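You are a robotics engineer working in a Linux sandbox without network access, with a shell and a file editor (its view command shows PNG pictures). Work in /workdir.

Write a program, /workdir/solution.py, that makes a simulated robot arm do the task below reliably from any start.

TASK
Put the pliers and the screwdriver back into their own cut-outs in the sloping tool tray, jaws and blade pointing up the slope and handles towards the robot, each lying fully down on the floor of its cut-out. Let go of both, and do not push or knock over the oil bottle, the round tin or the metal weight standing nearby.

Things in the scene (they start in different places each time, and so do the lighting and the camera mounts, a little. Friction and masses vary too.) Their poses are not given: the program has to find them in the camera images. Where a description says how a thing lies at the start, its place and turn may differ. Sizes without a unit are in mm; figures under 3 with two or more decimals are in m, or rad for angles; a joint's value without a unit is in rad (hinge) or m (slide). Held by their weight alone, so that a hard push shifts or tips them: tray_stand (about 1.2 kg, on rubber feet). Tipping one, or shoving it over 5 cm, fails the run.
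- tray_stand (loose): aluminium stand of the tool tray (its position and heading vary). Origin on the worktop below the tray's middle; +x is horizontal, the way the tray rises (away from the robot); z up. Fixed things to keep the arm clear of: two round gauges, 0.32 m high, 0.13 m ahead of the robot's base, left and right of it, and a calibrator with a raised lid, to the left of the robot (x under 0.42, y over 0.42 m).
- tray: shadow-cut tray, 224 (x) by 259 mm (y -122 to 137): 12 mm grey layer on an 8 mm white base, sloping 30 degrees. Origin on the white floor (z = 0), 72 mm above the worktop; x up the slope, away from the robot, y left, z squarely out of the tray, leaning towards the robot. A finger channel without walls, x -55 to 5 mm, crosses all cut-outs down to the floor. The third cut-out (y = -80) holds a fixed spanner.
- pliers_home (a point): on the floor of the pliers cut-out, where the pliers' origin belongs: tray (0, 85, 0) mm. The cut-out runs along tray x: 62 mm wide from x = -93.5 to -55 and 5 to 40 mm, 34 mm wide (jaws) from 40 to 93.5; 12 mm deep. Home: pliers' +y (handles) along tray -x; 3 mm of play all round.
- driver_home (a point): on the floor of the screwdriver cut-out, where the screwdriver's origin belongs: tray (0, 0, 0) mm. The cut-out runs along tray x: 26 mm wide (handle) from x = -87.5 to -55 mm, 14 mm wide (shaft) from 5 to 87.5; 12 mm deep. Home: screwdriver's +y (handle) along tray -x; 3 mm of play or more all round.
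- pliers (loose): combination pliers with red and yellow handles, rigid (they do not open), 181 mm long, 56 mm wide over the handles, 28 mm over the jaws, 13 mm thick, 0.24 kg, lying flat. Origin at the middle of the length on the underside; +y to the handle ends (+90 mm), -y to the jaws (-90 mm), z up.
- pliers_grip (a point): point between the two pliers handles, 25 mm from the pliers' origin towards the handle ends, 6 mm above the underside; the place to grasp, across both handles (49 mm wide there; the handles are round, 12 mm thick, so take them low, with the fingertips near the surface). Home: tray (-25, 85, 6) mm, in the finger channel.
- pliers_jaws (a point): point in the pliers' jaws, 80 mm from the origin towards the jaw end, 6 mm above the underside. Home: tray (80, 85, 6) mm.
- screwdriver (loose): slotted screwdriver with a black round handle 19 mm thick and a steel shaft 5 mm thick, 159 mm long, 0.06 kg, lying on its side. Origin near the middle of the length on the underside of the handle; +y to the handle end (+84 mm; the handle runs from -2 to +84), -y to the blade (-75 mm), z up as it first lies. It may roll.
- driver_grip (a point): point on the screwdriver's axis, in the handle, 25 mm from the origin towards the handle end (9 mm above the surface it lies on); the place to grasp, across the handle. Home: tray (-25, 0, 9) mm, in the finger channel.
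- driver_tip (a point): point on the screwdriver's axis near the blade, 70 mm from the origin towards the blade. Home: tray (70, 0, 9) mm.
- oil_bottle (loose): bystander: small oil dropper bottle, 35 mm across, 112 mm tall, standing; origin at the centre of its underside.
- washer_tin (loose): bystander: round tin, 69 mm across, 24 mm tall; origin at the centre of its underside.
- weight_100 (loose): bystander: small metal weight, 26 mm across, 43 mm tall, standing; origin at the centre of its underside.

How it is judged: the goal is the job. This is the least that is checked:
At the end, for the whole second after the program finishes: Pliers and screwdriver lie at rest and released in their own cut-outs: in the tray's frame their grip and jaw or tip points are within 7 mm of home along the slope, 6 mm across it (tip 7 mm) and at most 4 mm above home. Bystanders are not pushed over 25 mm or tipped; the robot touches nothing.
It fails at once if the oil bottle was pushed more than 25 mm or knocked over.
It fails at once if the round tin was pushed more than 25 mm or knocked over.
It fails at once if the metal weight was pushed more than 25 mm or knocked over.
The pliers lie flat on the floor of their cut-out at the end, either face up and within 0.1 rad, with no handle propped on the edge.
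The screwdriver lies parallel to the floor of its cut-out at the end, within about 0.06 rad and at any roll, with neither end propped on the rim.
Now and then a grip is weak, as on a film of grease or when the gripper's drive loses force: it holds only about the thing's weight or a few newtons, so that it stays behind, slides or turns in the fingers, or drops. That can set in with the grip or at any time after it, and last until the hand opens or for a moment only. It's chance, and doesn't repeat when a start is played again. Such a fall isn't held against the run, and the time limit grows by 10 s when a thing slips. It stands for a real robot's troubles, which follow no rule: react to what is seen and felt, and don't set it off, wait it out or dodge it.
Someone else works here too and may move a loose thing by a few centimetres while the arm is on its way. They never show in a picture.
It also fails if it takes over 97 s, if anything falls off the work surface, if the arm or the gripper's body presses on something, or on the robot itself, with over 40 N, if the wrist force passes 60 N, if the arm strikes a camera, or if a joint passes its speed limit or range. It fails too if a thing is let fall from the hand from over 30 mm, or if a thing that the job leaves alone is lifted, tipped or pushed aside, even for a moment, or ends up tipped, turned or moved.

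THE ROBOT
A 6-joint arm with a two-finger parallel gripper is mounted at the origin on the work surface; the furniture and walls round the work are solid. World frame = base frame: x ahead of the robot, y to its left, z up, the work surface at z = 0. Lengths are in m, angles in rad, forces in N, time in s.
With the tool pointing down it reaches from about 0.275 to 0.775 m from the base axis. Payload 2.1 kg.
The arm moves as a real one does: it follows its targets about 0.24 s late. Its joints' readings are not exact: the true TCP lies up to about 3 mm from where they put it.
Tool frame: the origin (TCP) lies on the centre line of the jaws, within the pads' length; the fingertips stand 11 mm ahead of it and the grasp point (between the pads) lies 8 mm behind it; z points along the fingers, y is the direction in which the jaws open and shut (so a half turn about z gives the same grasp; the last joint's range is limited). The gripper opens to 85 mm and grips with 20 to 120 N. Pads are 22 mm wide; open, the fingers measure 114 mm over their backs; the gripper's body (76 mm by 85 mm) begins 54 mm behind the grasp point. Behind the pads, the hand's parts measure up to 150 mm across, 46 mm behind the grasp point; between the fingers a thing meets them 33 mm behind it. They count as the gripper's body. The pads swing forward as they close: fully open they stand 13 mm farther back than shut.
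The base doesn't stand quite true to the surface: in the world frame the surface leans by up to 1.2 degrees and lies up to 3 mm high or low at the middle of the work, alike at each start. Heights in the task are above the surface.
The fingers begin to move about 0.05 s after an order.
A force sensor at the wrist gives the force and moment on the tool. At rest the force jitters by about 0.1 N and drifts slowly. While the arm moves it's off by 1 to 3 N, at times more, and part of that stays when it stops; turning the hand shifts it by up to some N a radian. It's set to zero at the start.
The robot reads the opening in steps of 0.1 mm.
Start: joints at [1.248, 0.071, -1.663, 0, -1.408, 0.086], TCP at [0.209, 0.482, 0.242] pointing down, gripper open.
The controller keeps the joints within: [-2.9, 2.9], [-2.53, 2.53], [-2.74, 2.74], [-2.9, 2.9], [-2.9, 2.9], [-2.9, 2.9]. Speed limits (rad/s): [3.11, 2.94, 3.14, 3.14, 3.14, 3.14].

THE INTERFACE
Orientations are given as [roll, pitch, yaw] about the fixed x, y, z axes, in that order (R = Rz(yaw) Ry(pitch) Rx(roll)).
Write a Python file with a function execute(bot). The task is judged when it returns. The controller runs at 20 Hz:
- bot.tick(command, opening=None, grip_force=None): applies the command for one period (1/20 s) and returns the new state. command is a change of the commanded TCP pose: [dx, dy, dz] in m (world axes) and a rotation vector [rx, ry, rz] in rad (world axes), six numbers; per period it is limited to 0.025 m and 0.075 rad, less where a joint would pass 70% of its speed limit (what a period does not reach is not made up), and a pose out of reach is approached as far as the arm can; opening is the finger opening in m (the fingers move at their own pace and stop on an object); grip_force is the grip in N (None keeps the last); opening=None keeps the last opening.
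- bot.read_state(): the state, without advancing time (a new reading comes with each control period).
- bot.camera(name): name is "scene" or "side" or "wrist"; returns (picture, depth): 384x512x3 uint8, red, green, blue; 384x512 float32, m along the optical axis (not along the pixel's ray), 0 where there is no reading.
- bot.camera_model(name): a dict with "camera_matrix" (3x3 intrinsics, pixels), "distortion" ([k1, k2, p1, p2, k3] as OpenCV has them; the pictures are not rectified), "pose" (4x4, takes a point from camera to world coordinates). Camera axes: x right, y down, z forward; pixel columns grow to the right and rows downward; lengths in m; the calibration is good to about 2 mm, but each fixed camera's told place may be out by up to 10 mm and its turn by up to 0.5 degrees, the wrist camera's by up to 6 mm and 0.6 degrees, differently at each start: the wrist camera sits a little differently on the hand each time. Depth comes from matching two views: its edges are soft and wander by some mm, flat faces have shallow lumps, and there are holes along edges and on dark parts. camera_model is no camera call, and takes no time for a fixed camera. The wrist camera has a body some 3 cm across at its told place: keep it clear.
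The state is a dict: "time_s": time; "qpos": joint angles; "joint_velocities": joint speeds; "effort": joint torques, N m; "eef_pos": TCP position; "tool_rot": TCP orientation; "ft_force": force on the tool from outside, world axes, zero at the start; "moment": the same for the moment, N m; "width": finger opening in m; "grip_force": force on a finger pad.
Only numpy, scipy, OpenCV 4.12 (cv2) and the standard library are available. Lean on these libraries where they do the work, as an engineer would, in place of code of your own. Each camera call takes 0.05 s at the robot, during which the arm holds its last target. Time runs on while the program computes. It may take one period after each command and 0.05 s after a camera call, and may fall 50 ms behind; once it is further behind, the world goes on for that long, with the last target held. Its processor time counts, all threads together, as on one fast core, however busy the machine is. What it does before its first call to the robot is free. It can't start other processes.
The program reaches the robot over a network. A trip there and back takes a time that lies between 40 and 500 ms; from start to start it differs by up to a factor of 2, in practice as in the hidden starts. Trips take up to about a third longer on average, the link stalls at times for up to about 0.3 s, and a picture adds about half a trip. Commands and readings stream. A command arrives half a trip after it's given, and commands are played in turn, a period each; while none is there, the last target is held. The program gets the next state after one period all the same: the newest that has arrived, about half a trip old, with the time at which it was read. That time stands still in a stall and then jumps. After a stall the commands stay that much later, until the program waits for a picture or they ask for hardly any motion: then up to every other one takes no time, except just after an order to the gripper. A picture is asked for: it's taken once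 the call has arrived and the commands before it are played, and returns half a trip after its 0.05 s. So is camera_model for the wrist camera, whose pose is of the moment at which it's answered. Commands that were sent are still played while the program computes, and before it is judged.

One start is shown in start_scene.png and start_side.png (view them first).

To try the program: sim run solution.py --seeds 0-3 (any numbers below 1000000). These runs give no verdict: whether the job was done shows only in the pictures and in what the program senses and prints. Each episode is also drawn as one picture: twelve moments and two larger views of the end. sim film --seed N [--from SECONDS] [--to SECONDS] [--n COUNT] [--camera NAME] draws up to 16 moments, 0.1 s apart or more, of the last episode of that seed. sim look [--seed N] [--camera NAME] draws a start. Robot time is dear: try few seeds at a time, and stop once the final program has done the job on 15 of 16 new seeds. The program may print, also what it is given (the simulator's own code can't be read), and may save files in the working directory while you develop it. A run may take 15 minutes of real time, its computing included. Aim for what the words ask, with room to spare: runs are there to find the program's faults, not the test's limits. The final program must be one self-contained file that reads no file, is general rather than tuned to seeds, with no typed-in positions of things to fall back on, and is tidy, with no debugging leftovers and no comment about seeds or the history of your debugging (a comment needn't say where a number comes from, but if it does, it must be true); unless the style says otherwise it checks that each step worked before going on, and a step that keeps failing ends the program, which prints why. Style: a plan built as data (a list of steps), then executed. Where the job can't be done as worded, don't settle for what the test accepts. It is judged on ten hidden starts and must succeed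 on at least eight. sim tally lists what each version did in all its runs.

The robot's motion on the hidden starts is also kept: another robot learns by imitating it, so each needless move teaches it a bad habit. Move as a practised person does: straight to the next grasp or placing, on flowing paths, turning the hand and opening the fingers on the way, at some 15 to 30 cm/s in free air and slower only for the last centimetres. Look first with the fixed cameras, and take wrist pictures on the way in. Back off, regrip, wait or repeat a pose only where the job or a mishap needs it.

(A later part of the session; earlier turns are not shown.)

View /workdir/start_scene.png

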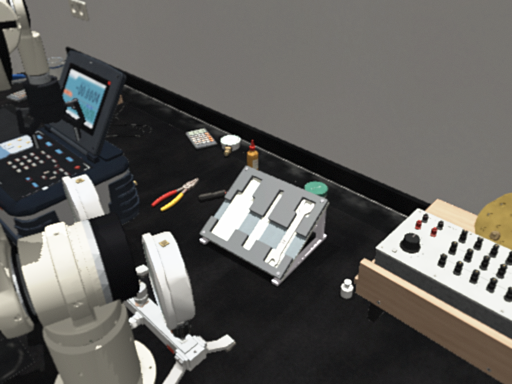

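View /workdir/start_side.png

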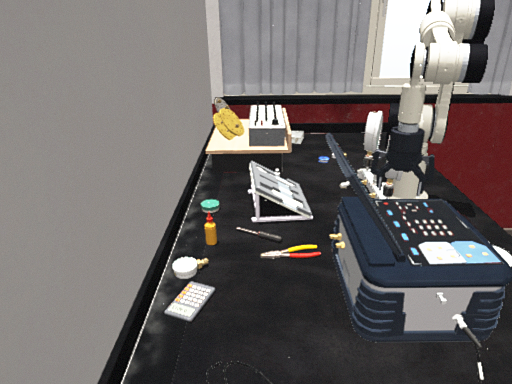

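```bash
cd /workdir; wc -l p?.py; sed -n 1,480p solution.py
```

```bash
cd /workdir; cat p2.py
```

```bash
cd /workdir; cat p3.py
```

```text
  500 p1.py
  326 p2.py
  419 p3.py
   14 pl.py
   28 pt.py
 1287 total
"""Put the pliers and the screwdriver back into their cut-outs in the sloping tray.

The fixed cameras give a first idea of where things are.  The wrist camera, calibrated
against the finger pads, measures each tool from just above it, and later measures the
held tool and the tray in one picture, so that the errors of camera and arm cancel.
The job is a list of steps; a step that fails names the steps that put it right.

Frames (4x4 matrices, lengths in m unless marked mm):
  hand   origin at the TCP, x to the camera's side, y along the jaws' travel, z to the wrist
  tool   origin on the underside, x to the jaws or the blade, z up
  tray   as in the task, so that a tool at home is only shifted along y
"""
from collections import Counter, namedtuple
from dataclasses import dataclass
from itertools import product

import cv2
import numpy as np
from numpy.linalg import inv, norm
from scipy import fft
from scipy.interpolate import BSpline
from scipy.optimize import least_squares
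from scipy.spatial.transform import Rotation

cv2.setNumThreads(1)

MM = 1e-3
DEG = np.pi / 180


# ------------------------------------------------------------------------------ geometry

def frames_of(vectors):
    """Frames from rows of (x, y, z, yaw, pitch, roll)."""
    frames = np.tile(np.eye(4), (len(vectors), 1, 1))
    frames[:, :3, :3] = Rotation.from_euler("ZYX", vectors[:, 3:]).as_matrix()
    frames[:, :3, 3] = vectors[:, :3]
    return frames


def vector_of(frame):
    return np.r_[frame[:3, 3], Rotation.from_matrix(frame[:3, :3]).as_euler("ZYX")]


def pose(x=0.0, y=0.0, z=0.0, yaw=0.0, pitch=0.0, roll=0.0):
    return frames_of(np.array([[x, y, z, yaw, pitch, roll]], float))[0]


def apply(frame, points):
    return np.asarray(points) @ frame[:3, :3].T + frame[:3, 3]


def apply_each(frames, points):
    """The same points, carried by each of several frames."""
    return np.asarray(points) @ frames[:, :3, :3].transpose(0, 2, 1) + frames[:, None, :3, 3]


def shifted(frame, offset):
    return pose(*offset) @ frame


def box_distance(points, half_size):
    """Signed distance from points to a box about their origin."""
    x, y, z = (np.abs(points[..., axis]) - half_size[axis] for axis in range(3))
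    outside = np.sqrt(np.maximum(x, 0) ** 2 + np.maximum(y, 0) ** 2 + np.maximum(z, 0) ** 2)
    return outside + np.minimum(np.maximum(np.maximum(x, y), z), 0)


def upright(origin, normal, heading):
    """The frame with the given z axis whose x axis lies nearest to `heading`."""
    left = np.cross(normal, heading)
    left /= norm(left)
    frame = np.eye(4)
    frame[:3] = np.column_stack([np.cross(left, normal), left, normal, origin])
    return frame


def fit_plane(points, normal, tolerance):
    """Centre and normal of the best filled plane that faces roughly along `normal`."""
    heights = points @ normal
    counts, edges = np.histogram(heights, np.arange(heights.min(), heights.max() + 6 * MM, 3 * MM))
    near = np.abs(heights - edges[counts.argmax()] - 1.5 * MM) < 2 * tolerance
    for _ in range(6):
        centre = points[near].mean(axis=0)
        axis = np.linalg.eigh(np.cov(points[near].T))[1][:, 0]
        normal = axis * np.sign(axis @ normal)
        near = np.abs((points - centre) @ normal) < tolerance
    return centre, normal


def sample(image, columns, rows):
    """Bilinear samples of an image, zero outside it."""
    return cv2.remap(image, np.float32(columns), np.float32(rows), cv2.INTER_LINEAR)


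# -------------------------------------------------------------------------------- shapes

class Shape:
    """A thing as a height field over its own xy plane.

    `draw(x, y)` gives, in mm, the height and the masks of the painted and the steel parts.
    `rim` is the height of the outline that hides what lies behind the thing.
    """

    CELL = 0.5 * MM
    BLURS = (4 * MM, 2 * MM, 0.9 * MM)
    SEARCH_CELL = 3 * MM
    SEARCH_SIZE = 256

    def __init__(self, draw, half_size, rim, most_turn):
        self.half_size, self.rim = half_size, rim
        self.yaws = np.arange(-most_turn, most_turn + DEG, 5 * DEG)
        steps = round(half_size / self.CELL)
        axis = np.arange(-steps, steps + 1) * self.CELL / MM
        height, paint, steel = (np.float32(a) for a in draw(*np.meshgrid(axis, axis)))
        self.height = height * np.float32(MM)
        self.top = float(self.height.max())
        self.levels = []
        for blur in self.BLURS:
            soft = cv2.GaussianBlur(self.height, None, blur / self.CELL)
            slope_y, slope_x = np.gradient(soft, self.CELL)
            self.levels.append(np.float32(np.dstack([soft, slope_x, slope_y])))
        self.distance = cv2.distanceTransform(np.uint8(height == 0), cv2.DIST_L2, 5) * self.CELL
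        self.templates = self.make_templates(np.float32(height > 0), paint, steel)
        plan = np.argwhere(height[::8, ::8] > 0)[:, ::-1] * 8 * self.CELL - half_size
        self.body = np.column_stack([plan, np.full(len(plan), rim)])

    def make_templates(self, solid, paint, steel):
        """Spectra of the weights on the cues (solid, painted, bright), one for each yaw."""
        def share(mask):
            return mask / max(mask.sum(), 1)

        ring = share((self.distance > 3 * MM) & (self.distance < 12 * MM))
        plain = share(solid - paint - steel)
        weights = np.float32(np.dstack([
            (share(paint) + share(steel) + plain) / (1 + steel.any()) - ring,
            0.5 * (share(paint) - plain),
            0.3 * (share(steel) - plain * steel.any())]))
        scale = self.CELL / self.SEARCH_CELL
        weights = cv2.GaussianBlur(weights, None, 0.5 / scale) / scale ** 2
        centre, size = len(weights) // 2, self.SEARCH_SIZE
        templates = []
        for yaw in self.yaws:
            warp = cv2.getRotationMatrix2D((centre, centre), -yaw / DEG, scale)
            warp[:, 2] += size // 2 - centre
            turned = cv2.warpAffine(weights, warp, (size, size)).transpose(2, 0, 1)
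            templates.append(fft.rfft2(fft.ifftshift(turned, axes=(1, 2))).conj())
        return templates

    def read(self, field, xy):
        """Values of one of the shape's fields at the points `xy`, clamped to its border."""
        cells = np.clip((xy[..., :2] + self.half_size) / self.CELL, 0, len(field) - 1)
        if cells.ndim == 2:
            return sample(field, cells[None, :, 0], cells[None, :, 1])[0]
        return sample(field, cells[..., 0], cells[..., 1])


def draw_pliers(x, y):
    y = np.abs(y)
    spine = np.interp(x, [-85, -70, -50, -35, -20, 0, 30], [18.5, 20.7, 22, 21, 18.3, 13.4, 5])
    off_spine = np.hypot(y - spine, np.minimum(x + 85, 0))
    radius = np.interp(x, [-85, -70], [5.3, 6])
    handles = (off_spine < radius) & (x < 5)
    steel = (((off_spine < 4.2) & (x >= 5) & (x < 32)) | (np.hypot(x - 39, y) < 11.5)
             | (y < np.interp(x, [45, 52, 90.5], [8, 14, 3], left=0, right=0)))
    round_top = 6.2 + np.sqrt(np.maximum(radius ** 2 - off_spine ** 2, 0))
    return handles * round_top + steel * np.interp(x, [28, 34], [10, 11]), handles, steel


def draw_driver(x, y):
    radius = np.interp(x, [-84, -81, -72, -52, -36, -14, -3, 2, 2.1, 84.5],
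                       [4, 7.5, 9.3, 9.5, 8, 9.2, 9.4, 6.5, 2.5, 2.5], left=0, right=0)
    solid = np.abs(y) < radius
    height = solid * (9.3 + np.sqrt(np.maximum(radius ** 2 - y ** 2, 0)))
    return height, np.zeros_like(solid), solid & (x > 2)


def draw_tray(x, y):
    def box(x_from, x_to, y_middle, width):
        return (x >= x_from) & (x < x_to) & (np.abs(y - y_middle) < width / 2)

    cut = (box(-55, 5, 0, 300) | box(-93.5, 40, 85, 62) | box(40, 93.5, 85, 34)
           | box(-87.5, 5, 0, 26) | box(5, 87.5, 0, 14)
           | box(-93.5, -55, -80, 41) | box(5, 50, -80, 24) | box(50, 93.5, -80, 41))
    spanner = box(-78, 76, -80, 16) | box(-78, -62, -80, 26) | box(62, 76, -80, 35)
    height = 12 * (box(-112, 112, 7.5, 259) & ~cut) + 8 * spanner
    return height, np.zeros_like(cut), np.zeros_like(cut)


# A place to take a tool: where along it, the pads' gap when closed on it, the openings to
# go down with, and the turns and sideways leans of the hand (in degrees) that it allows.
Hold = namedtuple("Hold", "x width openings turns rolls", defaults=((0,), (0,)))


@dataclass(frozen=True, eq=False)
class Tool:
    name: str
    shape: Shape
    home_y: float        # of its cut-out, in the tray
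    tip_x: float         # of the jaws' or the blade's end
    axis_z: float        # height of the handle's axis
    round: bool          # may be taken and laid down at any roll
    full_score: float    # of a clear match in a fixed camera
    force: float
    tip_gap: float       # between the fingertips and the surface that it lies on
    holds: tuple         # the best first


TRAY = Shape(draw_tray, 150 * MM, rim=12 * MM, most_turn=15 * DEG)
TRAY_SLOPE = 30 * DEG
TRAY_HEIGHT = 72 * MM
CHANNEL = (-55 * MM, 5 * MM)

PLIERS = Tool("pliers", Shape(draw_pliers, 105 * MM, rim=8 * MM, most_turn=np.pi),
              home_y=0.085, tip_x=0.0905, axis_z=0.006, round=False, full_score=1.4,
              force=50.0, tip_gap=0.3 * MM,
              holds=(Hold(-0.039, 0.052, (0.070, 0.061)), Hold(-0.031, 0.050, (0.070, 0.061)),
                     Hold(-0.021, 0.047, (0.068, 0.059)), Hold(-0.062, 0.052, (0.070, 0.061)),
                     Hold(0.054, 0.026, (0.046, 0.038), turns=(0, -15, -25), rolls=(0, 5))))
DRIVER = Tool("screwdriver", Shape(draw_driver, 100 * MM, rim=10 * MM, most_turn=np.pi),
              home_y=0.0, tip_x=0.0845, axis_z=0.0093, round=True, full_score=0.85,
              force=35.0, tip_gap=1 * MM,
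              holds=(*(Hold(x, 0.017, (0.040, 0.028), rolls=(0, -6, 6, -12, 12))
                       for x in (-0.025, -0.014, -0.038, -0.065)),
                     Hold(0.025, 0.0035, (0.022,), rolls=(0, -10, 10, 20))))
TOOLS = (PLIERS, DRIVER)


def about_axis(tool, x, **turn):
    """A turn of a tool about the point of its axis at `x`."""
    return pose(x, 0, tool.axis_z, **turn) @ pose(-x, 0, -tool.axis_z)


def unrolled(tool, frame, up):
    """A round tool's frame, rolled so that its z axis comes nearest to `up`."""
    if not tool.round:
        return frame
    _, y, z = up @ frame[:3, :3]
    return frame @ about_axis(tool, 0, roll=np.arctan2(-y, z))


# ------------------------------------------------------------------------------- the hand

PAD_HALF = 11 * MM


def tip_reach(width):
    """How far the fingertips stand ahead of the TCP; the pads swing on 57.5 mm links."""
    link, pivot = 57.5 * MM, 5.5 * MM
    return 11 * MM + np.sqrt(link ** 2 - (width / 2 - pivot) ** 2) - np.sqrt(link ** 2 - pivot ** 2)


def hand_pose(state):
    roll, pitch, yaw = state["tool_rot"]
    return pose(*state["eef_pos"], yaw, pitch, roll + np.pi)


# ------------------------------------------------------------------------------ perception

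class Lens:
    """A camera's intrinsics and the ray through each of its pixels."""

    def __init__(self, model, size=(384, 512)):
        self.matrix = np.asarray(model["camera_matrix"], float)
        self.distortion = np.asarray(model["distortion"], float)
        rows, columns = np.indices(size, dtype=np.float32)
        flat = cv2.undistortPoints(np.dstack([columns, rows]).reshape(-1, 1, 2),
                                   self.matrix, self.distortion).reshape(*size, 2)
        self.rays = np.dstack([flat, np.ones(size, np.float32)])

    def project(self, points):
        """Columns and rows of points given in the camera's frame."""
        flat = points[..., :2] / np.maximum(points[..., 2:], 0.01)
        k1, k2 = self.distortion[:2]
        r2 = np.minimum((flat ** 2).sum(axis=-1, keepdims=True), 4)
        pixels = flat * (1 + k1 * r2 + k2 * r2 ** 2) * self.matrix.diagonal()[:2] + self.matrix[:2, 2]
        return pixels[..., 0], pixels[..., 1]


class View:
    """One picture with its depth, as world points."""

    def __init__(self, picture, depth, lens, camera):
        self.picture, self.lens, self.camera = picture, lens, camera
        self.in_camera = lens.rays * depth[..., None]
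        self.points = self.in_frame(np.eye(4))
        self.valid = depth > 0
        spread = cv2.morphologyEx(depth, cv2.MORPH_GRADIENT, np.ones((3, 3), np.uint8))
        self.smooth = self.valid & (spread < 0.03 * depth)
        red, green, blue = cv2.split(np.float32(picture))
        self.bright = np.clip((np.maximum(red, green) - 60) / 60, 0, 1)
        self.paint = np.clip(4 * ((red - blue) / (red + 30) - 0.25), 0, 1)

    def in_frame(self, frame):
        return cv2.transform(self.in_camera, (inv(frame) @ self.camera)[:3])

    def cut(self, frame, height):
        """Where each pixel's ray cuts a plane of the given height in `frame`."""
        camera = np.float32(inv(frame) @ self.camera)
        rays = cv2.transform(self.lens.rays, camera[:3, :3])
        return camera[:3, 3] + rays * ((height - camera[2, 3]) / np.minimum(rays[..., 2:], -0.05))

    def blank_hand(self, hand, width):
        x, y, z = cv2.split(self.in_frame(hand))
        x, y = np.abs(x), np.abs(y)
        fingers = (x < 15 * MM) & (y > width / 2 - 2 * MM) & (y < width / 2 + 16 * MM) & (z > -14 * MM)
        body = (x < 45 * MM) & (y < 80 * MM) & (z > 20 * MM)
        self.valid &= cv2.dilate(np.uint8((fingers | body) & self.valid), np.ones((7, 7), np.uint8)) == 0
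        self.smooth &= self.valid


def calibrate_wrist(picture, lens, mount, width):
    """Correct the camera's told place on the hand by the bright side strips of the pads."""
    tip, inner, outer = 3.7 * MM - tip_reach(width), width / 2 + 1.9 * MM, width / 2 + 6.6 * MM
    along, across = tip + np.linspace(2, 28, 14) * MM, np.linspace(inner + MM, outer - MM, 14)
    edges = [((inner, z), (1, 0)) for z in along] + [((outer, z), (-1, 0)) for z in along]
    edges += [((y, tip), (0, 2)) for y in across]
    spots = np.array([(PAD_HALF, side * y, z) for (y, z), _ in edges for side in (1, -1)])
    inward = np.array([(0, side * y, z) for _, (y, z) in edges for side in (1, -1)])
    grey = np.float32(cv2.cvtColor(picture, cv2.COLOR_RGB2GRAY))
    shift = np.zeros(3)
    for step, count, gap in ((1.5 * MM, 5, 1.3 * MM), (0.5 * MM, 4, 0.7 * MM), (0.2 * MM, 3, 0.4 * MM)):
        soft = cv2.GaussianBlur(grey, None, 1.2 * gap / MM)
        shifts = shift + step * (np.indices((2 * count + 1,) * 3).reshape(3, -1).T - count)
        inside, outside = (sample(soft, *lens.project(apply(inv(mount), spots + d - shifts[:, None])))
                           for d in (gap * inward, -gap * inward))
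        contrast = ((inside - outside) / (inside + outside + 20)).mean(axis=1)
        shift = shifts[contrast.argmax()]
    return pose(*shift) @ mount, contrast.max()


def find_table(view, guess):
    """The worktop's frame: that of the world, but for a small lean and height."""
    points = view.points[::4, ::4][view.smooth[::4, ::4]]
    points = points[(np.abs(apply(inv(guess), points)[:, 2]) < 25 * MM) & in_work_area(points)]
    if len(points) < 300:
        return guess
    centre, normal = fit_plane(np.float64(points), guess[:3, 2], 3 * MM)
    return upright(normal * (centre @ normal), normal, [1, 0, 0])


def in_work_area(points):
    x, y = points[..., 0], points[..., 1]
    return (x > 0.24) & (x < 0.80) & (y > -0.22) & (y < 0.62) & ((x > 0.38) | (y < 0.35))


def search(shape, view, solid, base, reach, turn):
    """Best match of a shape lying on the xy plane of `base`, near its origin and heading."""
    cell, size = shape.SEARCH_CELL, shape.SEARCH_SIZE
    x, y = np.meshgrid(*[np.float32((np.arange(size) - size // 2) * cell)] * 2)
    plane = cv2.transform(np.dstack([x, y, np.full_like(x, shape.rim)]), (inv(view.camera) @ base)[:3])
    solid = np.float32(solid * view.valid)
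    cues = sample(cv2.merge([solid, solid * view.paint, solid * view.bright]), *view.lens.project(plane))
    spectrum = fft.rfft2(cues.transpose(2, 0, 1))
    within = np.uint8(np.maximum(np.abs(x), np.abs(y)) <= reach)
    matches = []
    for yaw, template in zip(shape.yaws, shape.templates):
        if abs(yaw) < turn + DEG:
            _, score, _, (column, row) = cv2.minMaxLoc(fft.irfft2((spectrum * template).sum(axis=0)), within)
            matches.append((score, x[row, column], y[row, column], yaw))
    score, x, y, yaw = max(matches)
    return base @ pose(x, y, yaw=yaw), score


def share_in_sight(shape, view, frame):
    columns, rows = view.lens.project(apply(inv(view.camera) @ frame, shape.body))
    return sample(np.uint8(view.valid), columns[None], rows[None]).mean()


Fit = namedtuple("Fit", "frame agreement coverage")


def refine(shape, view, solid, frame, free_roll=True, most_points=5000):
    """Fit a shape's height field to the depth picture; pixels not `solid` are background.

    `agreement` is the share of the rays at the shape that end on its surface,
    `coverage` the share of the shape that is in sight.
    """
    outline = view.cut(frame, shape.rim)
    chosen = (view.valid & (shape.read(shape.distance, outline) < 12 * MM)
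              & (view.in_frame(frame)[..., 2] < shape.top + 12 * MM))
    index = np.flatnonzero(chosen)
    if len(index) < 200:
        return Fit(frame, 0.0, 0.0)
    index = np.random.default_rng(0).choice(index, min(len(index), most_points), replace=False)
    points, is_solid = np.float64(view.points.reshape(-1, 3)[index]), solid.ravel()[index]

    for level, blur in zip(shape.levels, shape.BLURS):
        free = [0, 1, 5] if level is shape.levels[0] else [0, 1, 2, 4, 5] + [3] * free_roll
        for _ in range(5):
            local, eye = apply(inv(frame), points), apply(inv(frame), view.camera[:3, 3])
            rays = (local - eye) / (local[:, 2:] - eye[2])
            z = np.maximum(local[:, 2], 0) * is_solid
            hit, grazed = (eye + rays * (h - eye[2])[:, None] for h in (z, np.maximum(z, shape.rim)))
            at_hit, at_rim = shape.read(level, hit), shape.read(level, grazed)
            behind = ((at_rim[:, 0] > at_hit[:, 0]) | (z < 2 * MM))[:, None]
            model, spot = np.where(behind, at_rim, at_hit), np.where(behind, grazed, hit)
            slope = model[:, 1:]
            normals = np.column_stack([-slope, (z > 0) + behind[:, 0] * (slope * rays[:, :2]).sum(axis=1)])
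            scale = np.sqrt(1 + (slope ** 2).sum(axis=1))
            errors = (z - model[:, 0]) / scale
            jacobian = np.hstack([normals, np.cross(spot, normals)])[:, free] / scale[:, None]
            weighted = jacobian / ((1 + (errors / (2.5 * blur)) ** 2) ** 2)[:, None]
            damping = np.diag(np.array([1, 1, 1, 0.002, 0.002, 0.002])[free])
            step = np.zeros(6)
            step[free] = np.linalg.solve(weighted.T @ jacobian + damping, weighted.T @ errors)
            frame = frame @ pose(*step[:3], *step[:2:-1])

    on_shape = model[:, 0] > 0.7 * shape.rim
    if not on_shape.any():
        return Fit(frame, 0.0, 0.0)
    return Fit(frame, np.mean(np.abs(errors[on_shape]) < 3 * MM), share_in_sight(shape, view, frame))


def sketch_tray(view, table):
    """Rough frame of the tray: the largest bright patch with a slope of about 30 degrees."""
    local = view.in_frame(table)
    soft = cv2.blur(local, (7, 7))
    normals = np.cross(cv2.Sobel(soft, -1, 0, 1), cv2.Sobel(soft, -1, 1, 0))
    normals /= norm(normals, axis=2, keepdims=True) + 1e-12
    patch = (view.smooth & in_work_area(view.points) & (view.bright > 0.3)
             & (local[..., 2] > 15 * MM) & (local[..., 2] < 160 * MM))
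    count, labels = cv2.connectedComponents(np.uint8(patch))
    sloping = patch & (np.abs(normals[..., 2] - np.cos(TRAY_SLOPE)) < 0.08)
    if sloping.sum() < 500:
        return None
    sloping &= labels == np.bincount(labels[sloping], minlength=count).argmax()
    normal = np.median(normals[sloping], axis=0)
    centre, normal = fit_plane(np.float64(local[sloping]), normal / norm(normal), 4 * MM)
    frame = pose(*centre, yaw=np.arctan2(-normal[1], -normal[0]), pitch=-TRAY_SLOPE) @ pose(z=-TRAY.top)
    return table @ frame @ pose(x=(TRAY_HEIGHT - frame[2, 3]) / np.sin(TRAY_SLOPE))


def find_tray(view, guess, enough=0.8):
    """Fit the tray, which may lie some centimetres from `guess`."""
    local = apply(inv(guess), view.points[::3, ::3][view.smooth[::3, ::3] & (view.bright[::3, ::3] > 0.3)])
    local = local[(np.abs(local) < (0.16, 0.19, 0.045)).all(axis=1)]
    if len(local) < 200:
        return Fit(guess, 0.0, 0.0)
    fits = []
    centre, normal = fit_plane(local, np.array([0.0, 0, 1]), 3 * MM)
    for drop in (TRAY.top, 0.0):        # the plane found is the top layer or else the floor
        base = guess @ upright(normal * (centre @ normal - drop), normal, [1, 0, 0])
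        height = view.in_frame(base)[..., 2]
        frame, _ = search(TRAY, view, np.abs(height - TRAY.top) < 5 * MM, base, 70 * MM, 15 * DEG)
        fits.append(refine(TRAY, view, height > -4 * MM, frame))
        if fits[-1].agreement > enough:
            break
    return max(fits, key=lambda fit: fit.agreement)


def sketch_tools(view, table, tray):
    """Rough frames of the tools on the worktop, from a fixed camera, with their scores."""
    height = view.in_frame(table)[..., 2]
    beneath_tray = pose(*tray[:2, 3], yaw=vector_of(tray)[3]) @ pose(y=7.5 * MM)
    solid = np.maximum(np.clip((height - 3 * MM) / (5 * MM), 0, 1), view.bright)
    solid *= (height < 30 * MM) & in_work_area(view.points)
    solid *= (np.abs(view.in_frame(beneath_tray)[..., :2]) > (0.125, 0.14)).any(axis=2)
    found = {}
    for tool in TOOLS:
        frame, score = search(tool.shape, view, solid, table @ pose(0.52, 0.25), 0.28, np.pi)
        found[tool] = frame, score / tool.full_score
        if score > 0.5 * tool.full_score:
            solid *= tool.shape.read(tool.shape.distance, view.in_frame(frame)) > 8 * MM
    return found


def sketch_bottle(view, table):
    """Where the oil bottle stands: the only orange thing well above the worktop."""
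    height = view.in_frame(table)[..., 2]
    body = view.smooth & (view.paint > 0.9) & (height > 30 * MM) & (height < 80 * MM)
    body &= in_work_area(view.points) & (view.points[..., 0] > 0.45) & (view.points[..., 1] < 0.42)
    if body.sum() < 15:
        return None
    face = np.median(view.points[body], axis=0)[:2]
    away = face - view.camera[:2, 3]
    return face + 12 * MM * away / norm(away)


def above_supports(view, table, tray, by=3 * MM):
```

```text


# ------------------------------------------------------------------------------- planning

Block = namedtuple("Block", "frame half_size rounding")     # a box with rounded edges

FIXTURES = (
    Block(pose(0.197, 0.565, 0.09), (0.13, 0.16, 0.09), 0.03),                      # calibrator
    Block(pose(0.326, 0.565, 0.292, pitch=34 * DEG), (0.016, 0.143, 0.115), 0.0),   # its lid
    Block(pose(0.13, 0.19, 0.125), (0.0, 0.0, 0.125), 0.08),                        # left gauge
    Block(pose(0.13, -0.075, 0.125), (0.0, 0.0, 0.125), 0.08))                      # right gauge

MOST_ELBOW_BEND = 2.66
LEAST_ELBOW_BEND = 0.35


def tray_block(tray):
    return Block(tray @ pose(y=7.5 * MM, z=-0.048), (0.112, 0.13, 0.06), 0.0)


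def bottle_block(place):
    return Block(pose(*place, 0.047), (0.0, 0.0, 0.047), 0.018)


def tool_block(tool, frame):
    return Block(frame, (tool.tip_x, tool.holds[0].width / 2, tool.shape.top), 0.0)


def arm_balls(hands):
    """For each hand frame, the centres of 47 mm balls that fill forearm and wrist, and the elbow's bend."""
    upper, fore, shoulder_z, shoulder_y, wrist_y, flange = 0.3464, 0.5053, 0.291, 0.0087, 0.054, 0.3122
    up = np.array([0.0, 0, 1])
    wrist = hands[:, :3, 3] + flange * hands[:, :3, 2]
    motor = np.cross(up, wrist)
    for _ in range(4):
        motor /= norm(motor, axis=1, keepdims=True)
        fore_end = wrist + wrist_y * motor
        turn = np.arctan2(fore_end[:, 1], fore_end[:, 0]) - np.arcsin(shoulder_y / norm(fore_end[:, :2], axis=1))
        out = np.column_stack([np.cos(turn), np.sin(turn), 0 * turn])
        shoulder = shoulder_z * up + shoulder_y * np.cross(up, out)
        span = norm(fore_end - shoulder, axis=1)
        rise = (np.arcsin((fore_end[:, 2] - shoulder_z) / span)
                + np.arccos(np.clip((upper ** 2 + span ** 2 - fore ** 2) / (2 * upper * span), -1, 1)))[:, None]
        forward = (fore_end - shoulder - upper * (np.cos(rise) * out + np.sin(rise) * up)) / fore
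        motor = np.cross(hands[:, :3, 2], forward)
    motor /= norm(motor, axis=1, keepdims=True)
    spots = [(0, back) for back in np.linspace(0, 0.4, 11)]
    spots += [(0.06, 0), (0.03, 0), (-0.05, 0), (0.045, 0.05), (0.03, 0.1)]
    centres = np.stack([fore_end + aside * motor - back * forward for aside, back in spots], axis=1)
    return centres, np.arccos(np.clip((span ** 2 - upper ** 2 - fore ** 2) / (2 * upper * fore), -1, 1))


def hand_balls(width, held=None):
    """Balls (x, y, z, radius) that fill the hand, its camera and the points it holds."""
    balls = [(0, 0, z, 0.047) for z in np.linspace(0.095, 0.275, 6)] + [(0.082, 0, 0.131, 0.02)]
    for side in (-1, 1):
        balls += [(0, side * (width / 2 + 0.002), z, 0.013) for z in (0.003, 0.02)]
        balls += [(0, side * (width / 2 + 0.012), 0.05, 0.022), (0, side * 0.05, 0.085, 0.022)]
    if held is not None:
        balls += [(*point, 0.008) for point in held]
    return np.array(balls)


def clearances(hands, balls, blocks):
    """Room between the robot and each block, for each hand frame; last, the elbow's room to move."""
    arm, bend = arm_balls(hands)
    centres = np.concatenate([arm, apply_each(hands, balls[:, :3])], axis=1)
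    radii = np.r_[np.full(arm.shape[1], 0.047), balls[:, 3]]
    room = [(box_distance(apply(inv(block.frame), centres), block.half_size) - radii).min(axis=1) - block.rounding
            for block in blocks]
    return np.column_stack(room + [0.03 + 0.3 * np.minimum(MOST_ELBOW_BEND - bend, bend - LEAST_ELBOW_BEND)])


def hand_room(hands, width, cloud):
    """Room between the hand, drawn as boxes, and a cloud of points, for each hand frame."""
    if not len(cloud):
        return np.full(len(hands), 1.0)
    half, tip = width / 2, -tip_reach(width)
    boxes = (((-0.011, half, tip), (0.011, half + 0.008, tip + 0.04)),                  # pad
             ((-0.011, half, tip + 0.007), (0.011, half + 0.0145, tip + 0.04)),         # finger
             ((-0.02, 0, tip + 0.04), (0.02, half + 0.022, 0.07)),                      # links
             ((-0.015, 0, tip + 0.048), (0.015, half + 0.032, 0.07)),
             ((-0.015, 0, 0.062), (0.015, max(0.063, half + 0.032), 0.08)),
             ((-0.015, 0, 0.076), (0.015, 0.068, 0.112)),                               # knuckles
             ((-0.038, 0, 0.06), (0.038, 0.043, 0.16)))                                 # body
    local = np.float32(apply_each(inv(hands), cloud))
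    room = norm(local - np.float32([0.082, 0, 0.131]), axis=2).min(axis=1) - 0.025
    local[..., 1] = np.abs(local[..., 1])
    for low, high in np.float32(boxes):
        room = np.minimum(room, box_distance(local - (low + high) / 2, (high - low) / 2).min(axis=1))
    return room


def pad_corners(width):
    return np.array(list(product((-PAD_HALF, PAD_HALF), (-width / 2 - 7 * MM, width / 2 + 7 * MM),
                                 (-tip_reach(width),))))


def lowest_pad(in_tool, width):
    """Height of the fingertips over a tool's underside, with the hand at the given frame in the tool's."""
    return apply(in_tool, pad_corners(width))[:, 2].min()


def fits_channel(in_tool, width):
    """Whether the pads will stand in the tray's finger channel when the tool is at home."""
    along = apply(in_tool, pad_corners(width))[:, 0]
    return along.min() > CHANNEL[0] + 2.5 * MM and along.max() < CHANNEL[1] - 2 * MM


Grip = namedtuple("Grip", "frame width opening seats cost")     # frame: the hand's in the tool's


def list_grips(tool):
    """The ways to take a tool, the cheapest first.

    The hand leans out over the tool, which keeps the wrist off the calibrator's lid, and off
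    the gauges at the tray.  A grip that cannot seat the tool only serves to move it into the open.
    """
    grips = []
    for hold in tool.holds:
        for opening, turn, roll, lean in product(hold.openings, hold.turns, hold.rolls, range(0, 32, 2)):
            frame = pose(hold.x, 0, tool.axis_z, turn * DEG, roll=roll * DEG) @ pose(pitch=lean * DEG)
            lowest = min(lowest_pad(frame, hold.width), lowest_pad(frame, opening))
            frame = frame @ pose(z=(tool.tip_gap - lowest) / frame[2, 2])
            seats = fits_channel(frame, hold.width)
            cost = (abs(lean - 10) / 12 + (max(lean - 20, 0) / 3) ** 2 + (roll / 8) ** 2 + (turn / 15) ** 2
                    + hold.openings.index(opening) + (abs(hold.x - tool.holds[0].x) / 0.01 if seats else 15))
            grips.append(Grip(frame, hold.width, opening, seats, cost))
    return sorted(grips, key=lambda grip: grip.cost)


GRIPS = {tool: list_grips(tool) for tool in TOOLS}


def choose_grip(tool, lying, home, blocks, cloud):
    """The cheapest grip that leaves room both where the tool lies and at its home, or None."""
    def crowding(room, wanted, least):
        return np.where(room < least, np.inf, (4 * np.maximum(wanted - room, 0) / wanted) ** 2)

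    best, best_cost = None, np.inf
    for start in range(0, len(GRIPS[tool]), 40):
        grips = GRIPS[tool][start:start + 40]
        if grips[0].cost >= best_cost:
            break
        frames = np.array([grip.frame for grip in grips])
        bases = [lying @ pose(z=z) for z in (0, 0.03, 0.06, 0.09)] + [home @ pose(z=0.065)]
        room = clearances(np.concatenate([base @ frames for base in bases]), hand_balls(grips[0].opening), blocks)
        room = room.min(axis=1).reshape(len(bases), -1)
        room[-1, [not grip.seats for grip in grips]] = np.inf
        costs = [grip.cost for grip in grips] + crowding(room.min(axis=0), 0.025, 0.008)
        for index in np.argsort(costs):
            if costs[index] < best_cost:
                room = hand_room(np.array(bases[:2]) @ frames[index], grips[index].opening, cloud).min()
                cost = costs[index] + crowding(room, 0.007, 0.0)
                if cost < best_cost:
                    best, best_cost = grips[index], cost
    return best


def plan_path(start, goal, leave, arrive, balls, blocks, margins):
    """A smooth path of pose vectors that leaves and arrives along the given offsets.

    Its two middle control points give way only as far as the blocks' margins ask.
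    Returns None if no clear path is found.
    """
    leave, arrive = np.r_[leave, 0, 0, 0], np.r_[arrive, 0, 0, 0]
    first = [start, start + 0.4 * leave, start + leave] if leave.any() else [start]
    last = [goal + arrive, goal + 0.4 * arrive, goal] if arrive.any() else [goal]
    middle = np.linspace(first[-1], last[0], 4)[1:3]
    knots = np.r_[0, 0, np.linspace(0, 1, len(first) + len(last) + 1), 1, 1]

    def path(detour, count):
        bent = middle.copy()
        bent[:, [0, 1, 2, 4]] += detour.reshape(2, 4) * (1, 1, 1, 4)
        return BSpline(knots, np.vstack([first, bent, last]), 2)(np.linspace(0, 1, count))

    def room(vectors):
        return clearances(frames_of(vectors), balls, blocks)

    probes = path(np.zeros(8), 30)[:, :3]
    at_ends = room(np.array([start, goal]))
    wanted = np.minimum(np.r_[margins, 0.03], np.minimum(*(
        at_end + 0.3 * norm(probes - end[:3], axis=1, keepdims=True) for at_end, end in zip(at_ends, (start, goal)))))
    least = np.minimum(at_ends.min(axis=0) - 6 * MM, 8 * MM)

    def shortfall(detour):
        return np.maximum(wanted - room(path(detour, 30)), 0).ravel()

    def is_clear(detour):
        return (room(path(detour, 60)) > least).all()

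    if shortfall(np.zeros(8)).max() < 2 * MM and is_clear(np.zeros(8)):
        return path(np.zeros(8), 200)
    for guess, stiffness in (((0, -0.05, 0.03, 0), 0.06), ((0.04, 0, 0.1, 0.03), 0.03), ((0, -0.12, 0.1, 0), 0.02)):
        detour = least_squares(lambda d: np.r_[shortfall(d), stiffness * d], np.tile(guess, 2),
                               x_scale=0.05, ftol=0.02, xtol=0.02, max_nfev=12).x
        if is_clear(detour):
            return path(detour, 200)
    return None


def straight_down(start, goal, normal):
    """A path that lines up with the goal first and comes in along `normal`."""
    height = (start - goal)[:3] @ normal
    above = [goal + np.r_[share * height * normal, 0, 0, 0] for share in (0.75, 0.45)]
    return BSpline([0, 0, 0, 0.5, 1, 1, 1], np.array([start, *above, goal]), 2)(np.linspace(0, 1, 120))


# --------------------------------------------------------------------------------- motion

PERIOD = 0.05
FREE_SPEED = 0.27
CREEP_SPEED = 0.04
ACCELERATION = 0.7
TURN_LENGTH = 0.22       # a turn of one radian counts as a move of this length


def timed(path, speed, creep):
    """The path, sampled once a period; it slows for bends, and for the last `creep` metres."""
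    scaled = path * (1, 1, 1, TURN_LENGTH, TURN_LENGTH, TURN_LENGTH)
    distance = np.r_[0, np.cumsum(norm(np.diff(scaled, axis=0), axis=1))]
    if distance[-1] < 0.1 * MM:
        return path[-1:]
    along, step = np.linspace(0, distance[-1], 150, retstep=True)
    even = np.column_stack([np.interp(along, distance, column) for column in path.T])
    bend = norm(np.gradient(np.gradient(even[:, :3], step, axis=0), step, axis=0), axis=1)
    limit = np.minimum(speed, np.sqrt(1.5 * ACCELERATION / (bend + 1e-6)))
    limit[along > along[-1] - creep] = CREEP_SPEED
    limit[[0, -1]] = 0
    speeds = np.sqrt(limit ** 2 + 2 * ACCELERATION * np.abs(along[:, None] - along)).min(axis=1)
    times = np.r_[0, np.cumsum(2 * step / (speeds[1:] + speeds[:-1]))]
    ticks = np.linspace(0, times[-1], int(np.ceil(times[-1] / PERIOD)) + 1)[1:]
    return np.column_stack([np.interp(ticks, times, column) for column in even.T])


def target_of(hand):
    """The hand's pose vector, its yaw counted from the way the arm points."""
    vector = vector_of(hand)
    outward = np.arctan2(vector[1], vector[0])
    vector[3] = outward + (vector[3] - outward + np.pi) % (2 * np.pi) - np.pi
    return vector


class Arm:
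    """The robot, driven by pose vectors of the hand."""

    def __init__(self, bot):
        self.bot = bot
        self.state = bot.read_state()
        self.target = target_of(hand_pose(self.state))
        self.opening = self.state["width"]
        self.order = {}                     # for the gripper; it goes out with the next command

    @property
    def frame(self):
        return pose(*self.target)

    @property
    def force(self):
        return np.array(self.state["ft_force"])

    def tick(self, target):
        turn = Rotation.from_euler("ZYX", target[3:]) * Rotation.from_euler("ZYX", self.target[3:]).inv()
        self.state = self.bot.tick(np.r_[target[:3] - self.target[:3], turn.as_rotvec()], **self.order)
        self.target, self.order = target, {}

    def play(self, targets, watch):
        """Send one target a period; `watch` is called after each and may raise."""
        for target in targets:
            self.tick(target)
            if watch:
                watch()

    def follow(self, path, speed=FREE_SPEED, creep=0.0, watch=None):
        self.play(timed(path, speed, creep), watch)

    def wait(self, periods, watch=None):
        self.play([self.target] * periods, watch)

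    def arrive(self, within, watch=None):
        """Let the arm catch up.  If it stays short, take the place it reached as the target."""
        for _ in range(30):
            reached = target_of(hand_pose(self.state))
            miss = reached - self.target
            if norm(miss[:3]) + TURN_LENGTH * norm(miss[3:]) < within:
                return
            self.wait(1, watch)
        self.target = reached

    def yield_to_contact(self):
        """Take back the commands that the arm is still pushing towards."""
        away = self.force / norm(self.force)
        goal = target_of(hand_pose(self.state)) + np.r_[5 * MM * away, 0, 0, 0]
        miss = goal - self.target
        periods = 1 + int(max(norm(miss[:3]) / 0.015, norm(miss[3:]) / 0.05))
        self.play(np.linspace(self.target, goal, periods + 1)[1:], None)

    def set_gripper(self, opening, force=None):
        self.opening, self.order = opening, {"opening": opening, "grip_force": force}

    def open(self, opening):
        self.set_gripper(opening)
        for _ in range(30):
            self.wait(1)
            if self.state["width"] > opening - 3 * MM:
                return

    def close(self, force):
        """Close until the fingers press fully or have come to rest."""
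        start = self.state["width"]
        self.set_gripper(0.0, force)
        for _ in range(25):
            self.wait(1)
            if self.state["width"] < start - 2 * MM:
                break
        self.rest_fingers(enough=0.8 * force)

    def rest_fingers(self, enough=np.inf):
        """Wait until the fingers stand still, or press with `enough`."""
        since = self.state
        for _ in range(40):
            if abs(self.state["width"] - since["width"]) > 0.3 * MM:
                since = self.state
            if self.state["grip_force"] > enough or self.state["time_s"] - since["time_s"] > 0.25:
                return
            self.wait(1)
```

```text


# -------------------------------------------------------------------------------- the job

LOOK_HEIGHT = 0.075      # of the hand over its grasp, when the tool is measured
HOVER_HEIGHT = 0.05      # of the tool over its cut-out's floor, when both are measured
SEAT_GAP = 1.2 * MM
BUMP_FORCE = 20.0
WEAK_FORCE = 12.0        # on a pad; less than this is no grip to rely on
MOST_FAILURES = 4
UP = np.array([0.0, 0, 1])
NO_OFFSET = np.zeros(3)
NO_CLOUD = np.zeros((0, 3))


class Mishap(Exception):
    """A step did not work; `remedy` is the key of the steps that follow instead."""

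    def __init__(self, reason, remedy, tool=None):
        super().__init__(reason)
        self.remedy, self.tool = remedy, tool


class Job:
    """What is known of the scene, and the steps.  Each step takes the tool it works on."""

    def __init__(self, bot):
        self.bot, self.arm = bot, Arm(bot)
        self.lens = self.mount = None       # of the wrist camera
        self.table, self.tray, self.bottle = np.eye(4), None, None
        self.lying = {}                     # tool -> where it was last seen
        self.stowed = set()
        self.grip = None                    # the grip chosen for the tool in work
        self.held = None                    # that tool's frame in the hand's
        self.free_force = self.arm.force    # the sensor's reading when last at rest in free air
        self.way_out = NO_OFFSET            # straight part with which the next move has to begin

    # ---- seeing

    def fixed_view(self, name):
        model = self.bot.camera_model(name)
        return View(*self.bot.camera(name), Lens(model), np.asarray(model["pose"]))

    def look(self, within=3 * MM, watch=None):
        """Take a wrist picture and update worktop and tray; returns it, and whether the tray was seen."""
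        self.arm.arrive(within, watch)
        picture, depth = self.bot.camera("wrist")
        self.arm.state = self.bot.read_state()
        hand, self.free_force = hand_pose(self.arm.state), self.arm.force
        view = View(picture, depth, self.lens, hand @ self.mount)
        view.blank_hand(hand, self.arm.state["width"])
        self.table = find_table(view, self.table)
        seen = False
        if share_in_sight(TRAY, view, self.tray) > 0.3:
            fit = find_tray(view, self.tray)
            tilt = np.arccos(fit.frame[:3, 2] @ self.table[:3, 2])
            seen = is_good(fit) and abs(tilt - TRAY_SLOPE) < 3 * DEG
            if seen:
                self.tray = fit.frame
        return view, seen

    def home(self, tool):
        return self.tray @ pose(y=tool.home_y)

    def is_home(self, tool, frame):
        """Whether a tool lies within the play of its cut-out, and down on the floor."""
        local = inv(self.home(tool)) @ unrolled(tool, frame, self.tray[:3, 2])
        ends = np.array([(-0.07, 0, tool.axis_z), (0.07, 0, tool.axis_z)])
        miss = apply(local, ends) - ends
        return (np.abs(miss) < (8 * MM, 6 * MM, 3.5 * MM)).all() and abs(vector_of(local)[5]) < 0.08

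    def on_table(self, frame):
        """The frame laid flat on the worktop, or None if it does not lie there."""
        x, y, z, yaw, pitch, roll = vector_of(inv(self.table) @ frame)
        flat = abs(z) < 3 * MM and max(abs(pitch), abs(roll)) < 4 * DEG
        return self.table @ pose(x, y, yaw=yaw) if flat else None

    def note_lying(self, tool, frame):
        flat = self.on_table(unrolled(tool, frame, self.table[:3, 2]))
        self.lying[tool] = frame if flat is None else flat
        if self.is_home(tool, frame):
            self.stowed.add(tool)

    def measure_held(self, tool, view):
        """Update the tool's frame in the hand; it has to be fit to be seated from there."""
        hand = view.camera @ inv(self.mount)
        solid = above_supports(view, self.table, self.tray, by=8 * MM)
        grip_x = inv(self.held)[0, 3]
        x, y, z = cv2.split(view.in_frame(hand @ self.held @ pose(grip_x, 0, tool.shape.top - 2 * MM)))
        front = solid & view.smooth & (np.abs(y) < 0.03) & (x > -0.02) & (np.abs(np.hypot(x, z) - 0.075) < 0.045)
        droop = np.median(np.arctan2(-z, x)[front]) if front.sum() > 100 else 0.0
        guess = hand @ self.held @ about_axis(tool, grip_x, pitch=droop * (abs(droop) > 5 * DEG))
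        fit = find_tool(tool, view, solid, guess, reach=0.04, turn=20 * DEG)
        if not is_good(fit):
            raise Mishap("it is not to be seen in the hand", "slipped")
        self.held = unrolled(tool, inv(hand) @ fit.frame, UP)

        in_tool = inv(self.held)
        room = clearances((self.home(tool) @ in_tool)[None], hand_balls(self.grip.width), FIXTURES).min()
        if not fits_channel(in_tool, self.grip.width) or lowest_pad(in_tool, self.grip.width) < -4 * MM or room < 8 * MM:
            raise Mishap("it cannot be seated as it lies in the hand", "askew")

    def things_around(self, tool, view):
        """Points of whatever stands higher than a lying tool's underside, near it."""
        frame = self.lying[tool]
        least = 2 * MM if self.on_table(frame) is None else 5 * MM
        local = view.in_frame(frame)[::2, ::2]
        near = (view.smooth[::2, ::2] & (local[..., 2] > least) & (np.abs(local[..., :2]) < (0.17, 0.11)).all(axis=2)
                & ((tool.shape.read(tool.shape.distance, local) > 4 * MM) | (local[..., 2] > tool.shape.top + 6 * MM))
                & (tool.shape.read(tool.shape.distance, view.cut(frame, tool.shape.rim)[::2, ::2]) > 2 * MM))
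        _, first, counts = np.unique(np.floor(local[near] / (4 * MM)).astype(int) @ (1, 1000, 1000000),
                                     return_index=True, return_counts=True)
        return view.points[::2, ::2][near][first[counts > 1]]

    # ---- moving

    def standing_blocks(self):
        return list(FIXTURES) + ([] if self.bottle is None else [bottle_block(self.bottle)])

    def ground_blocks(self):
        return [tray_block(self.tray), Block(self.table @ pose(z=-0.5), (2, 2, 0.5), 0.0)]

    def tool_blocks(self, but):
        return [tool_block(tool, frame) for tool, frame in self.lying.items() if tool is not but]

    def travel(self, goal, arrive=NO_OFFSET, tool=None, watch=None):
        """Move through free air to a hand frame, with `tool` in the hand if one is given."""
        held = None if tool is None else apply(self.held, tool.shape.body[::12] - (0, 0, 3 * MM))
        balls = hand_balls(max(self.arm.opening, self.arm.state["width"]) if tool is None else self.grip.width, held)
        blocks = self.standing_blocks() + self.ground_blocks()
        margins = [0.03] * (len(blocks) - 2) + [0.04, 0.05]
        path = plan_path(self.arm.target, target_of(goal), self.way_out, arrive, balls, blocks, margins)
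        if path is None:
            raise Mishap("there is no clear way for the arm", "stop")
        self.way_out = NO_OFFSET
        self.arm.follow(path, watch=watch)

    def go_down(self, goal, normal, settle, watch):
        self.way_out = 0.055 * normal
        self.arm.follow(straight_down(self.arm.target, target_of(goal), normal), 0.18, creep=10 * MM, watch=watch)
        self.arm.wait(settle, watch)

    def back_out(self, watch=None):
        rise, self.way_out = np.r_[1.2 * self.way_out, 0, 0, 0], NO_OFFSET
        if rise.any():
            self.arm.follow(np.array([self.arm.target, self.arm.target + rise]), watch=watch)

    def guard(self, remedy, holding=False, bump=BUMP_FORCE):
        """A watch for bumps, and for a failing grip on the tool that is held."""
        limit = max(bump, norm(self.arm.force - self.free_force) + 10)
        weak_since = None

        def watch():
            nonlocal weak_since
            state = self.arm.state
            if norm(self.arm.force - self.free_force) > limit:
                self.arm.yield_to_contact()
                raise Mishap("the hand bumped into something", remedy)
            if not holding:
                return
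            if state["width"] < 0.65 * self.grip.width:
                raise Mishap("it slipped in the fingers", "slipped")
            weak = state["grip_force"] < WEAK_FORCE
            weak_since = (weak_since or state["time_s"]) if weak else None
            over_tray = abs(apply(inv(self.tray), self.arm.target[:3])[1]) < 0.18
            if weak and state["time_s"] - weak_since > 0.12 and not over_tray:
                raise Mishap("the grip has gone weak", "slipped")
        return watch

    # ---- steps

    def survey(self, _):
        """Find everything roughly with the fixed cameras, and calibrate the wrist camera."""
        scene, side = self.fixed_view("scene"), self.fixed_view("side")
        picture, _ = self.bot.camera("wrist")
        model = self.bot.camera_model("wrist")
        self.arm.state = self.bot.read_state()
        self.lens = Lens(model)
        told = inv(hand_pose(self.arm.state)) @ np.asarray(model["pose"])
        self.mount, contrast = calibrate_wrist(picture, self.lens, told, self.arm.state["width"])
        if contrast < 0.1:
            raise Mishap("the finger pads do not show in the wrist picture", "survey")

        tables = {view: find_table(view, np.eye(4)) for view in (scene, side)}
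        rough = sketch_tray(scene, tables[scene])
        fit = None if rough is None else find_tray(scene, rough, enough=0.55)
        if fit is None or fit.agreement < 0.45:
            raise Mishap("the tray is not to be seen", "survey")
        self.tray = pose(*fit.frame[:2, 3], TRAY_HEIGHT, vector_of(fit.frame)[3], -TRAY_SLOPE)

        scores = dict.fromkeys(TOOLS, 0.5)
        for view in (side, scene):
            if self.bottle is None:
                self.bottle = sketch_bottle(view, tables[view])
            if min(scores.values()) < 0.8:
                for tool, (frame, score) in sketch_tools(view, tables[view], self.tray).items():
                    if score > scores[tool]:
                        scores[tool], self.lying[tool] = score, pose(*frame[:2, 3], yaw=vector_of(frame)[3])
        if len(self.lying) < len(TOOLS):
            raise Mishap("a tool is not to be seen on the worktop", "survey")

    def approach(self, tool):
        """Go above the tool with the fingers ready, measure it, and choose the grip."""
        for _ in range(3):
            expected = self.lying[tool]
            grip = choose_grip(tool, expected, self.home(tool), self.standing_blocks(), NO_CLOUD) or GRIPS[tool][0]
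            above = np.array([expected @ pose(z=LOOK_HEIGHT + extra) @ grip.frame for extra in np.arange(0, 0.13, 0.01)])
            room = clearances(above, hand_balls(grip.opening), [tray_block(self.tray), *FIXTURES]).min(axis=1)
            self.arm.set_gripper(grip.opening)
            self.travel(above[np.minimum(room, 0.02).argmax()], watch=self.guard("lost"))

            view, tray_seen = self.look()
            solid = above_supports(view, self.table, self.tray if tray_seen else None)
            fit = find_tool(tool, view, solid, expected, reach=0.08, turn=45 * DEG)
            if not is_good(fit):
                raise Mishap("it is not where it was seen before", "lost")
            self.note_lying(tool, fit.frame)
            if fit.coverage > 0.6 and norm(fit.frame[:3, 3] - expected[:3, 3]) < 0.05:
                break
        self.grip = choose_grip(tool, self.lying[tool], self.home(tool), self.standing_blocks(),
                                self.things_around(tool, view))
        if self.grip is None:
            raise Mishap("there is no room for the hand round it", "later")

    def grasp(self, tool):
        """Go down round the handle, aiming a little low, as the arm is slow over its last millimetre."""
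        lying = self.lying[tool]
        self.arm.set_gripper(self.grip.opening)
        self.go_down(lying @ pose(z=-0.8 * MM) @ self.grip.frame, lying[:3, 2], 5, self.guard("lost"))
        self.held = unrolled(tool, inv(self.grip.frame), UP)

    def close(self, tool):
        """Close the fingers, and feel that they hold the handle firmly."""
        self.arm.close(tool.force)
        state = self.arm.state
        if abs(state["width"] / self.grip.width - 1) > 0.35:
            self.arm.open(self.grip.opening)
            raise Mishap("the fingers did not close on the handle", "lost")
        if state["grip_force"] < WEAK_FORCE:
            self.arm.open(self.grip.opening)
            raise Mishap("the grip is weak", "regrip")
        if not self.grip.seats:
            raise Mishap("it lies too tight for a grip that can seat it", "askew")

    def carry(self, tool):
        """Bring the tool above its cut-out, and measure it and the tray in one picture."""
        for _ in range(3):
            expected = self.home(tool)
            watch = self.guard("doubt", holding=True)
            self.travel(expected @ pose(z=HOVER_HEIGHT) @ inv(self.held), tool=tool, watch=watch)
            view, tray_seen = self.look(watch=watch)
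            watch()
            if not tray_seen:
                raise Mishap("the tray is not where it was seen before", "doubt")
            self.measure_held(tool, view)
            if norm(self.home(tool)[:3, 3] - expected[:3, 3]) < 0.025:
                break

    def look_again(self, tool):
        """After a surprise with the tool in hand: rise, and measure it and the tray afresh."""
        watch = self.guard("stop", holding=True)
        self.way_out = self.way_out if self.way_out.any() else np.array([0, 0, 0.05])
        self.back_out(watch)
        view, _ = self.look(watch=watch)
        watch()
        self.measure_held(tool, view)

    def seat(self, tool):
        """Lower the tool into its cut-out, a little towards the wall that it will rest against."""
        gap = max(SEAT_GAP, 1.8 * MM - lowest_pad(inv(self.held), self.grip.width))
        self.lying[tool] = self.home(tool)
        self.go_down(self.home(tool) @ pose(x=-1 * MM, z=gap) @ inv(self.held), self.tray[:3, 2], 3,
                     self.guard("doubt", holding=True))

    def let_go(self, tool):
        """Open the fingers a little and draw them straight out."""
        self.arm.set_gripper(self.grip.width + 16 * MM)
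        self.arm.wait(3)
        self.back_out()
        if self.arm.state["width"] < self.grip.width + 8 * MM:
            raise Mishap("the fingers did not open", "stop")

    def inspect(self, tool):
        """See that this tool, and any put back before, lies in its cut-out."""
        view, tray_seen = self.look(within=0.02)
        if not tray_seen:
            raise Mishap("the tray is not where it was seen before", "lost")
        solid = above_supports(view, self.table, self.tray)
        for each in [tool, *(self.stowed - {tool})]:
            fit = refine(each.shape, view, solid, self.home(each), free_roll=not each.round)
            if is_good(fit) and self.is_home(each, fit.frame):
                self.stowed.add(each)
            else:
                self.stowed.discard(each)
                raise Mishap("it does not lie in its cut-out", "lost", each)

    def lookouts(self, tool):
        """Hand frames from which to look for a lost tool: here, higher up, then round about."""
        here = self.arm.target
        yield None
        foot = apply(self.tray, (-0.12, 0.06, 0))
        beside = apply(self.tray, (0, 0.32, 0))
        for x, y in (here[:2], foot[:2], beside[:2], self.tray[:2, 3] + (0.1, 0)):
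            yield pose(max(x, 0.48 if y > 0.25 else 0.36), y, 0.21, pitch=8 * DEG * (y > 0.25))

    def find(self, tool):
        """Look for a tool that fell or was moved, on the worktop and on the tray."""
        if self.arm.opening == 0:
            self.arm.open(max(self.arm.state["width"] + 12 * MM, GRIPS[tool][0].opening))
        self.back_out()
        for lookout in self.lookouts(tool):
            if lookout is not None:
                self.travel(lookout, watch=self.guard("stop"))
            view, tray_seen = self.look()
            solid = above_supports(view, self.table, self.tray if tray_seen else None)
            bases = [self.table @ pose(*self.arm.target[:2])]
            bases += [self.tray @ pose(z=6 * MM)] * bool(tray_seen)
            fits = [find_tool(tool, view, solid, base, reach=0.26, turn=np.pi) for base in bases]
            fits = [fit for fit in fits if is_good(fit) and fit.coverage > 0.5]
            if fits:
                self.note_lying(tool, max(fits, key=lambda fit: fit.agreement).frame)
                return
        raise Mishap("it is nowhere to be seen", "stop")

    def lower(self, tool):
        """After a slip: if anything is still between the fingers, lower it onto what lies beneath."""
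        self.arm.rest_fingers()
        if self.arm.state["width"] < 1.5 * MM:
            return
        path = self.arm.target - np.outer(np.arange(0, 0.25, 2 * MM), np.r_[UP, 0, 0, 0])
        blocks = self.standing_blocks() + self.ground_blocks() + self.tool_blocks(but=tool)
        room = clearances(frames_of(path), hand_balls(self.grip.width), blocks).min(axis=1)
        path = path[:max(np.argmax(room < min(room[0], 6 * MM)), 1)]
        self.way_out = 0.055 * UP
        self.arm.set_gripper(0.0, force=20.0)
        self.arm.follow(path, 0.06, creep=15 * MM, watch=self.guard("lost", bump=10.0))
        self.arm.wait(4)

    def roomy_spot(self, tool, in_tool):
        """A near place on the worktop where the tool can be laid down and taken up again."""
        spots = self.table @ frames_of(np.array(list(product(
            np.arange(0.48, 0.61, 0.02), np.arange(0.2, 0.51, 0.02), [0], np.array([-20, 0]) * DEG, [0], [0]))))
        blocks = self.standing_blocks() + [tray_block(self.tray)] + self.tool_blocks(but=tool)
        room = np.inf
        for frame in (in_tool, GRIPS[tool][0].frame):
            balls = hand_balls(GRIPS[tool][0].opening, apply(inv(frame), tool.shape.body[::12]))
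            for height in (0, 0.05):
                room = np.minimum(room, clearances(spots @ pose(z=height) @ frame, balls, blocks).min(axis=1))
        best = (np.minimum(room, 0.03) - 0.03 * norm(spots[:, :2, 3] - self.arm.target[:2], axis=1)).argmax()
        if room[best] < 5 * MM:
            raise Mishap("there is no room to put it down", "stop")
        return spots[best]

    def put_down(self, tool):
        """Lay the tool on the worktop; if it has turned in the fingers, its low end first."""
        grip_x, _, _, _, held_lean, _ = vector_of(inv(self.held))
        lean = np.clip(held_lean, 4 * DEG, 32 * DEG)
        in_tool = about_axis(tool, grip_x, pitch=lean - held_lean) @ inv(self.held)
        in_tool = shifted(in_tool, max(SEAT_GAP, MM - lowest_pad(in_tool, self.grip.width)) * UP)
        spot = self.roomy_spot(tool, in_tool)
        low_end = np.sign(lean - held_lean) * tool.tip_x
        arc = [spot @ about_axis(tool, low_end, pitch=droop) @ about_axis(tool, grip_x, pitch=-droop) @ in_tool
               for droop in np.linspace(lean - held_lean, 0, 15)]
        self.way_out = 0.055 * UP
        self.travel(shifted(arc[0], 0.012 * UP), arrive=0.04 * UP, tool=tool, watch=self.guard("stop", holding=True))
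        self.lying[tool], self.way_out = spot, 0.055 * UP
        self.arm.set_gripper(0.0, force=20.0)
        self.arm.follow(np.array([self.arm.target, *map(target_of, arc)]), 0.07, creep=15 * MM,
                        watch=self.guard("lost"))
        self.arm.wait(4)


FETCH = (Job.approach, Job.grasp, Job.close)
STOW = (Job.carry, Job.seat, Job.let_go, Job.inspect)

REMEDIES = {
    "survey": (Job.survey,),
    "regrip": (Job.close, *STOW),
    "lost": (Job.find, *FETCH, *STOW),
    "askew": (Job.put_down, Job.let_go, *FETCH, *STOW),
    "slipped": (Job.lower, Job.find, *FETCH, *STOW),
    "doubt": (Job.look_again, *STOW),
    "later": (*FETCH, *STOW),
}

Step = namedtuple("Step", "action tool")


def run(job, plan):
    """Carry out a list of steps, mending it after each mishap; returns whether it came to its end."""
    failures = Counter()
    while plan:
        step = plan.pop(0)
        if step.tool in job.stowed:
            continue
        try:
            step.action(job, step.tool)
        except Mishap as mishap:
            tool = mishap.tool or step.tool
            failures[step] += 1
            print(f"{job.arm.state['time_s']:.1f} s, {step.action.__name__}"
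                  f"{', ' + tool.name if tool else ''}: {mishap}")
            if mishap.remedy == "stop" or failures[step] >= MOST_FAILURES:
                print(f"Giving up: {mishap}.")
                return False
            remedy = [Step(action, tool) for action in REMEDIES[mishap.remedy]]
            rest = [other for other in plan if other.tool is not tool]
            plan = rest + remedy if mishap.remedy == "later" else remedy + rest
    return True


def execute(bot):
    job = Job(bot)
    if not run(job, [Step(Job.survey, None)]):
        return
    nearest_first = sorted(TOOLS, key=lambda tool: norm(job.lying[tool][:2, 3] - job.tray[:2, 3]))
    plan = [Step(action, tool) for tool in nearest_first for action in FETCH + STOW]
    if run(job, plan):
        print("Both tools lie in their cut-outs.")
```

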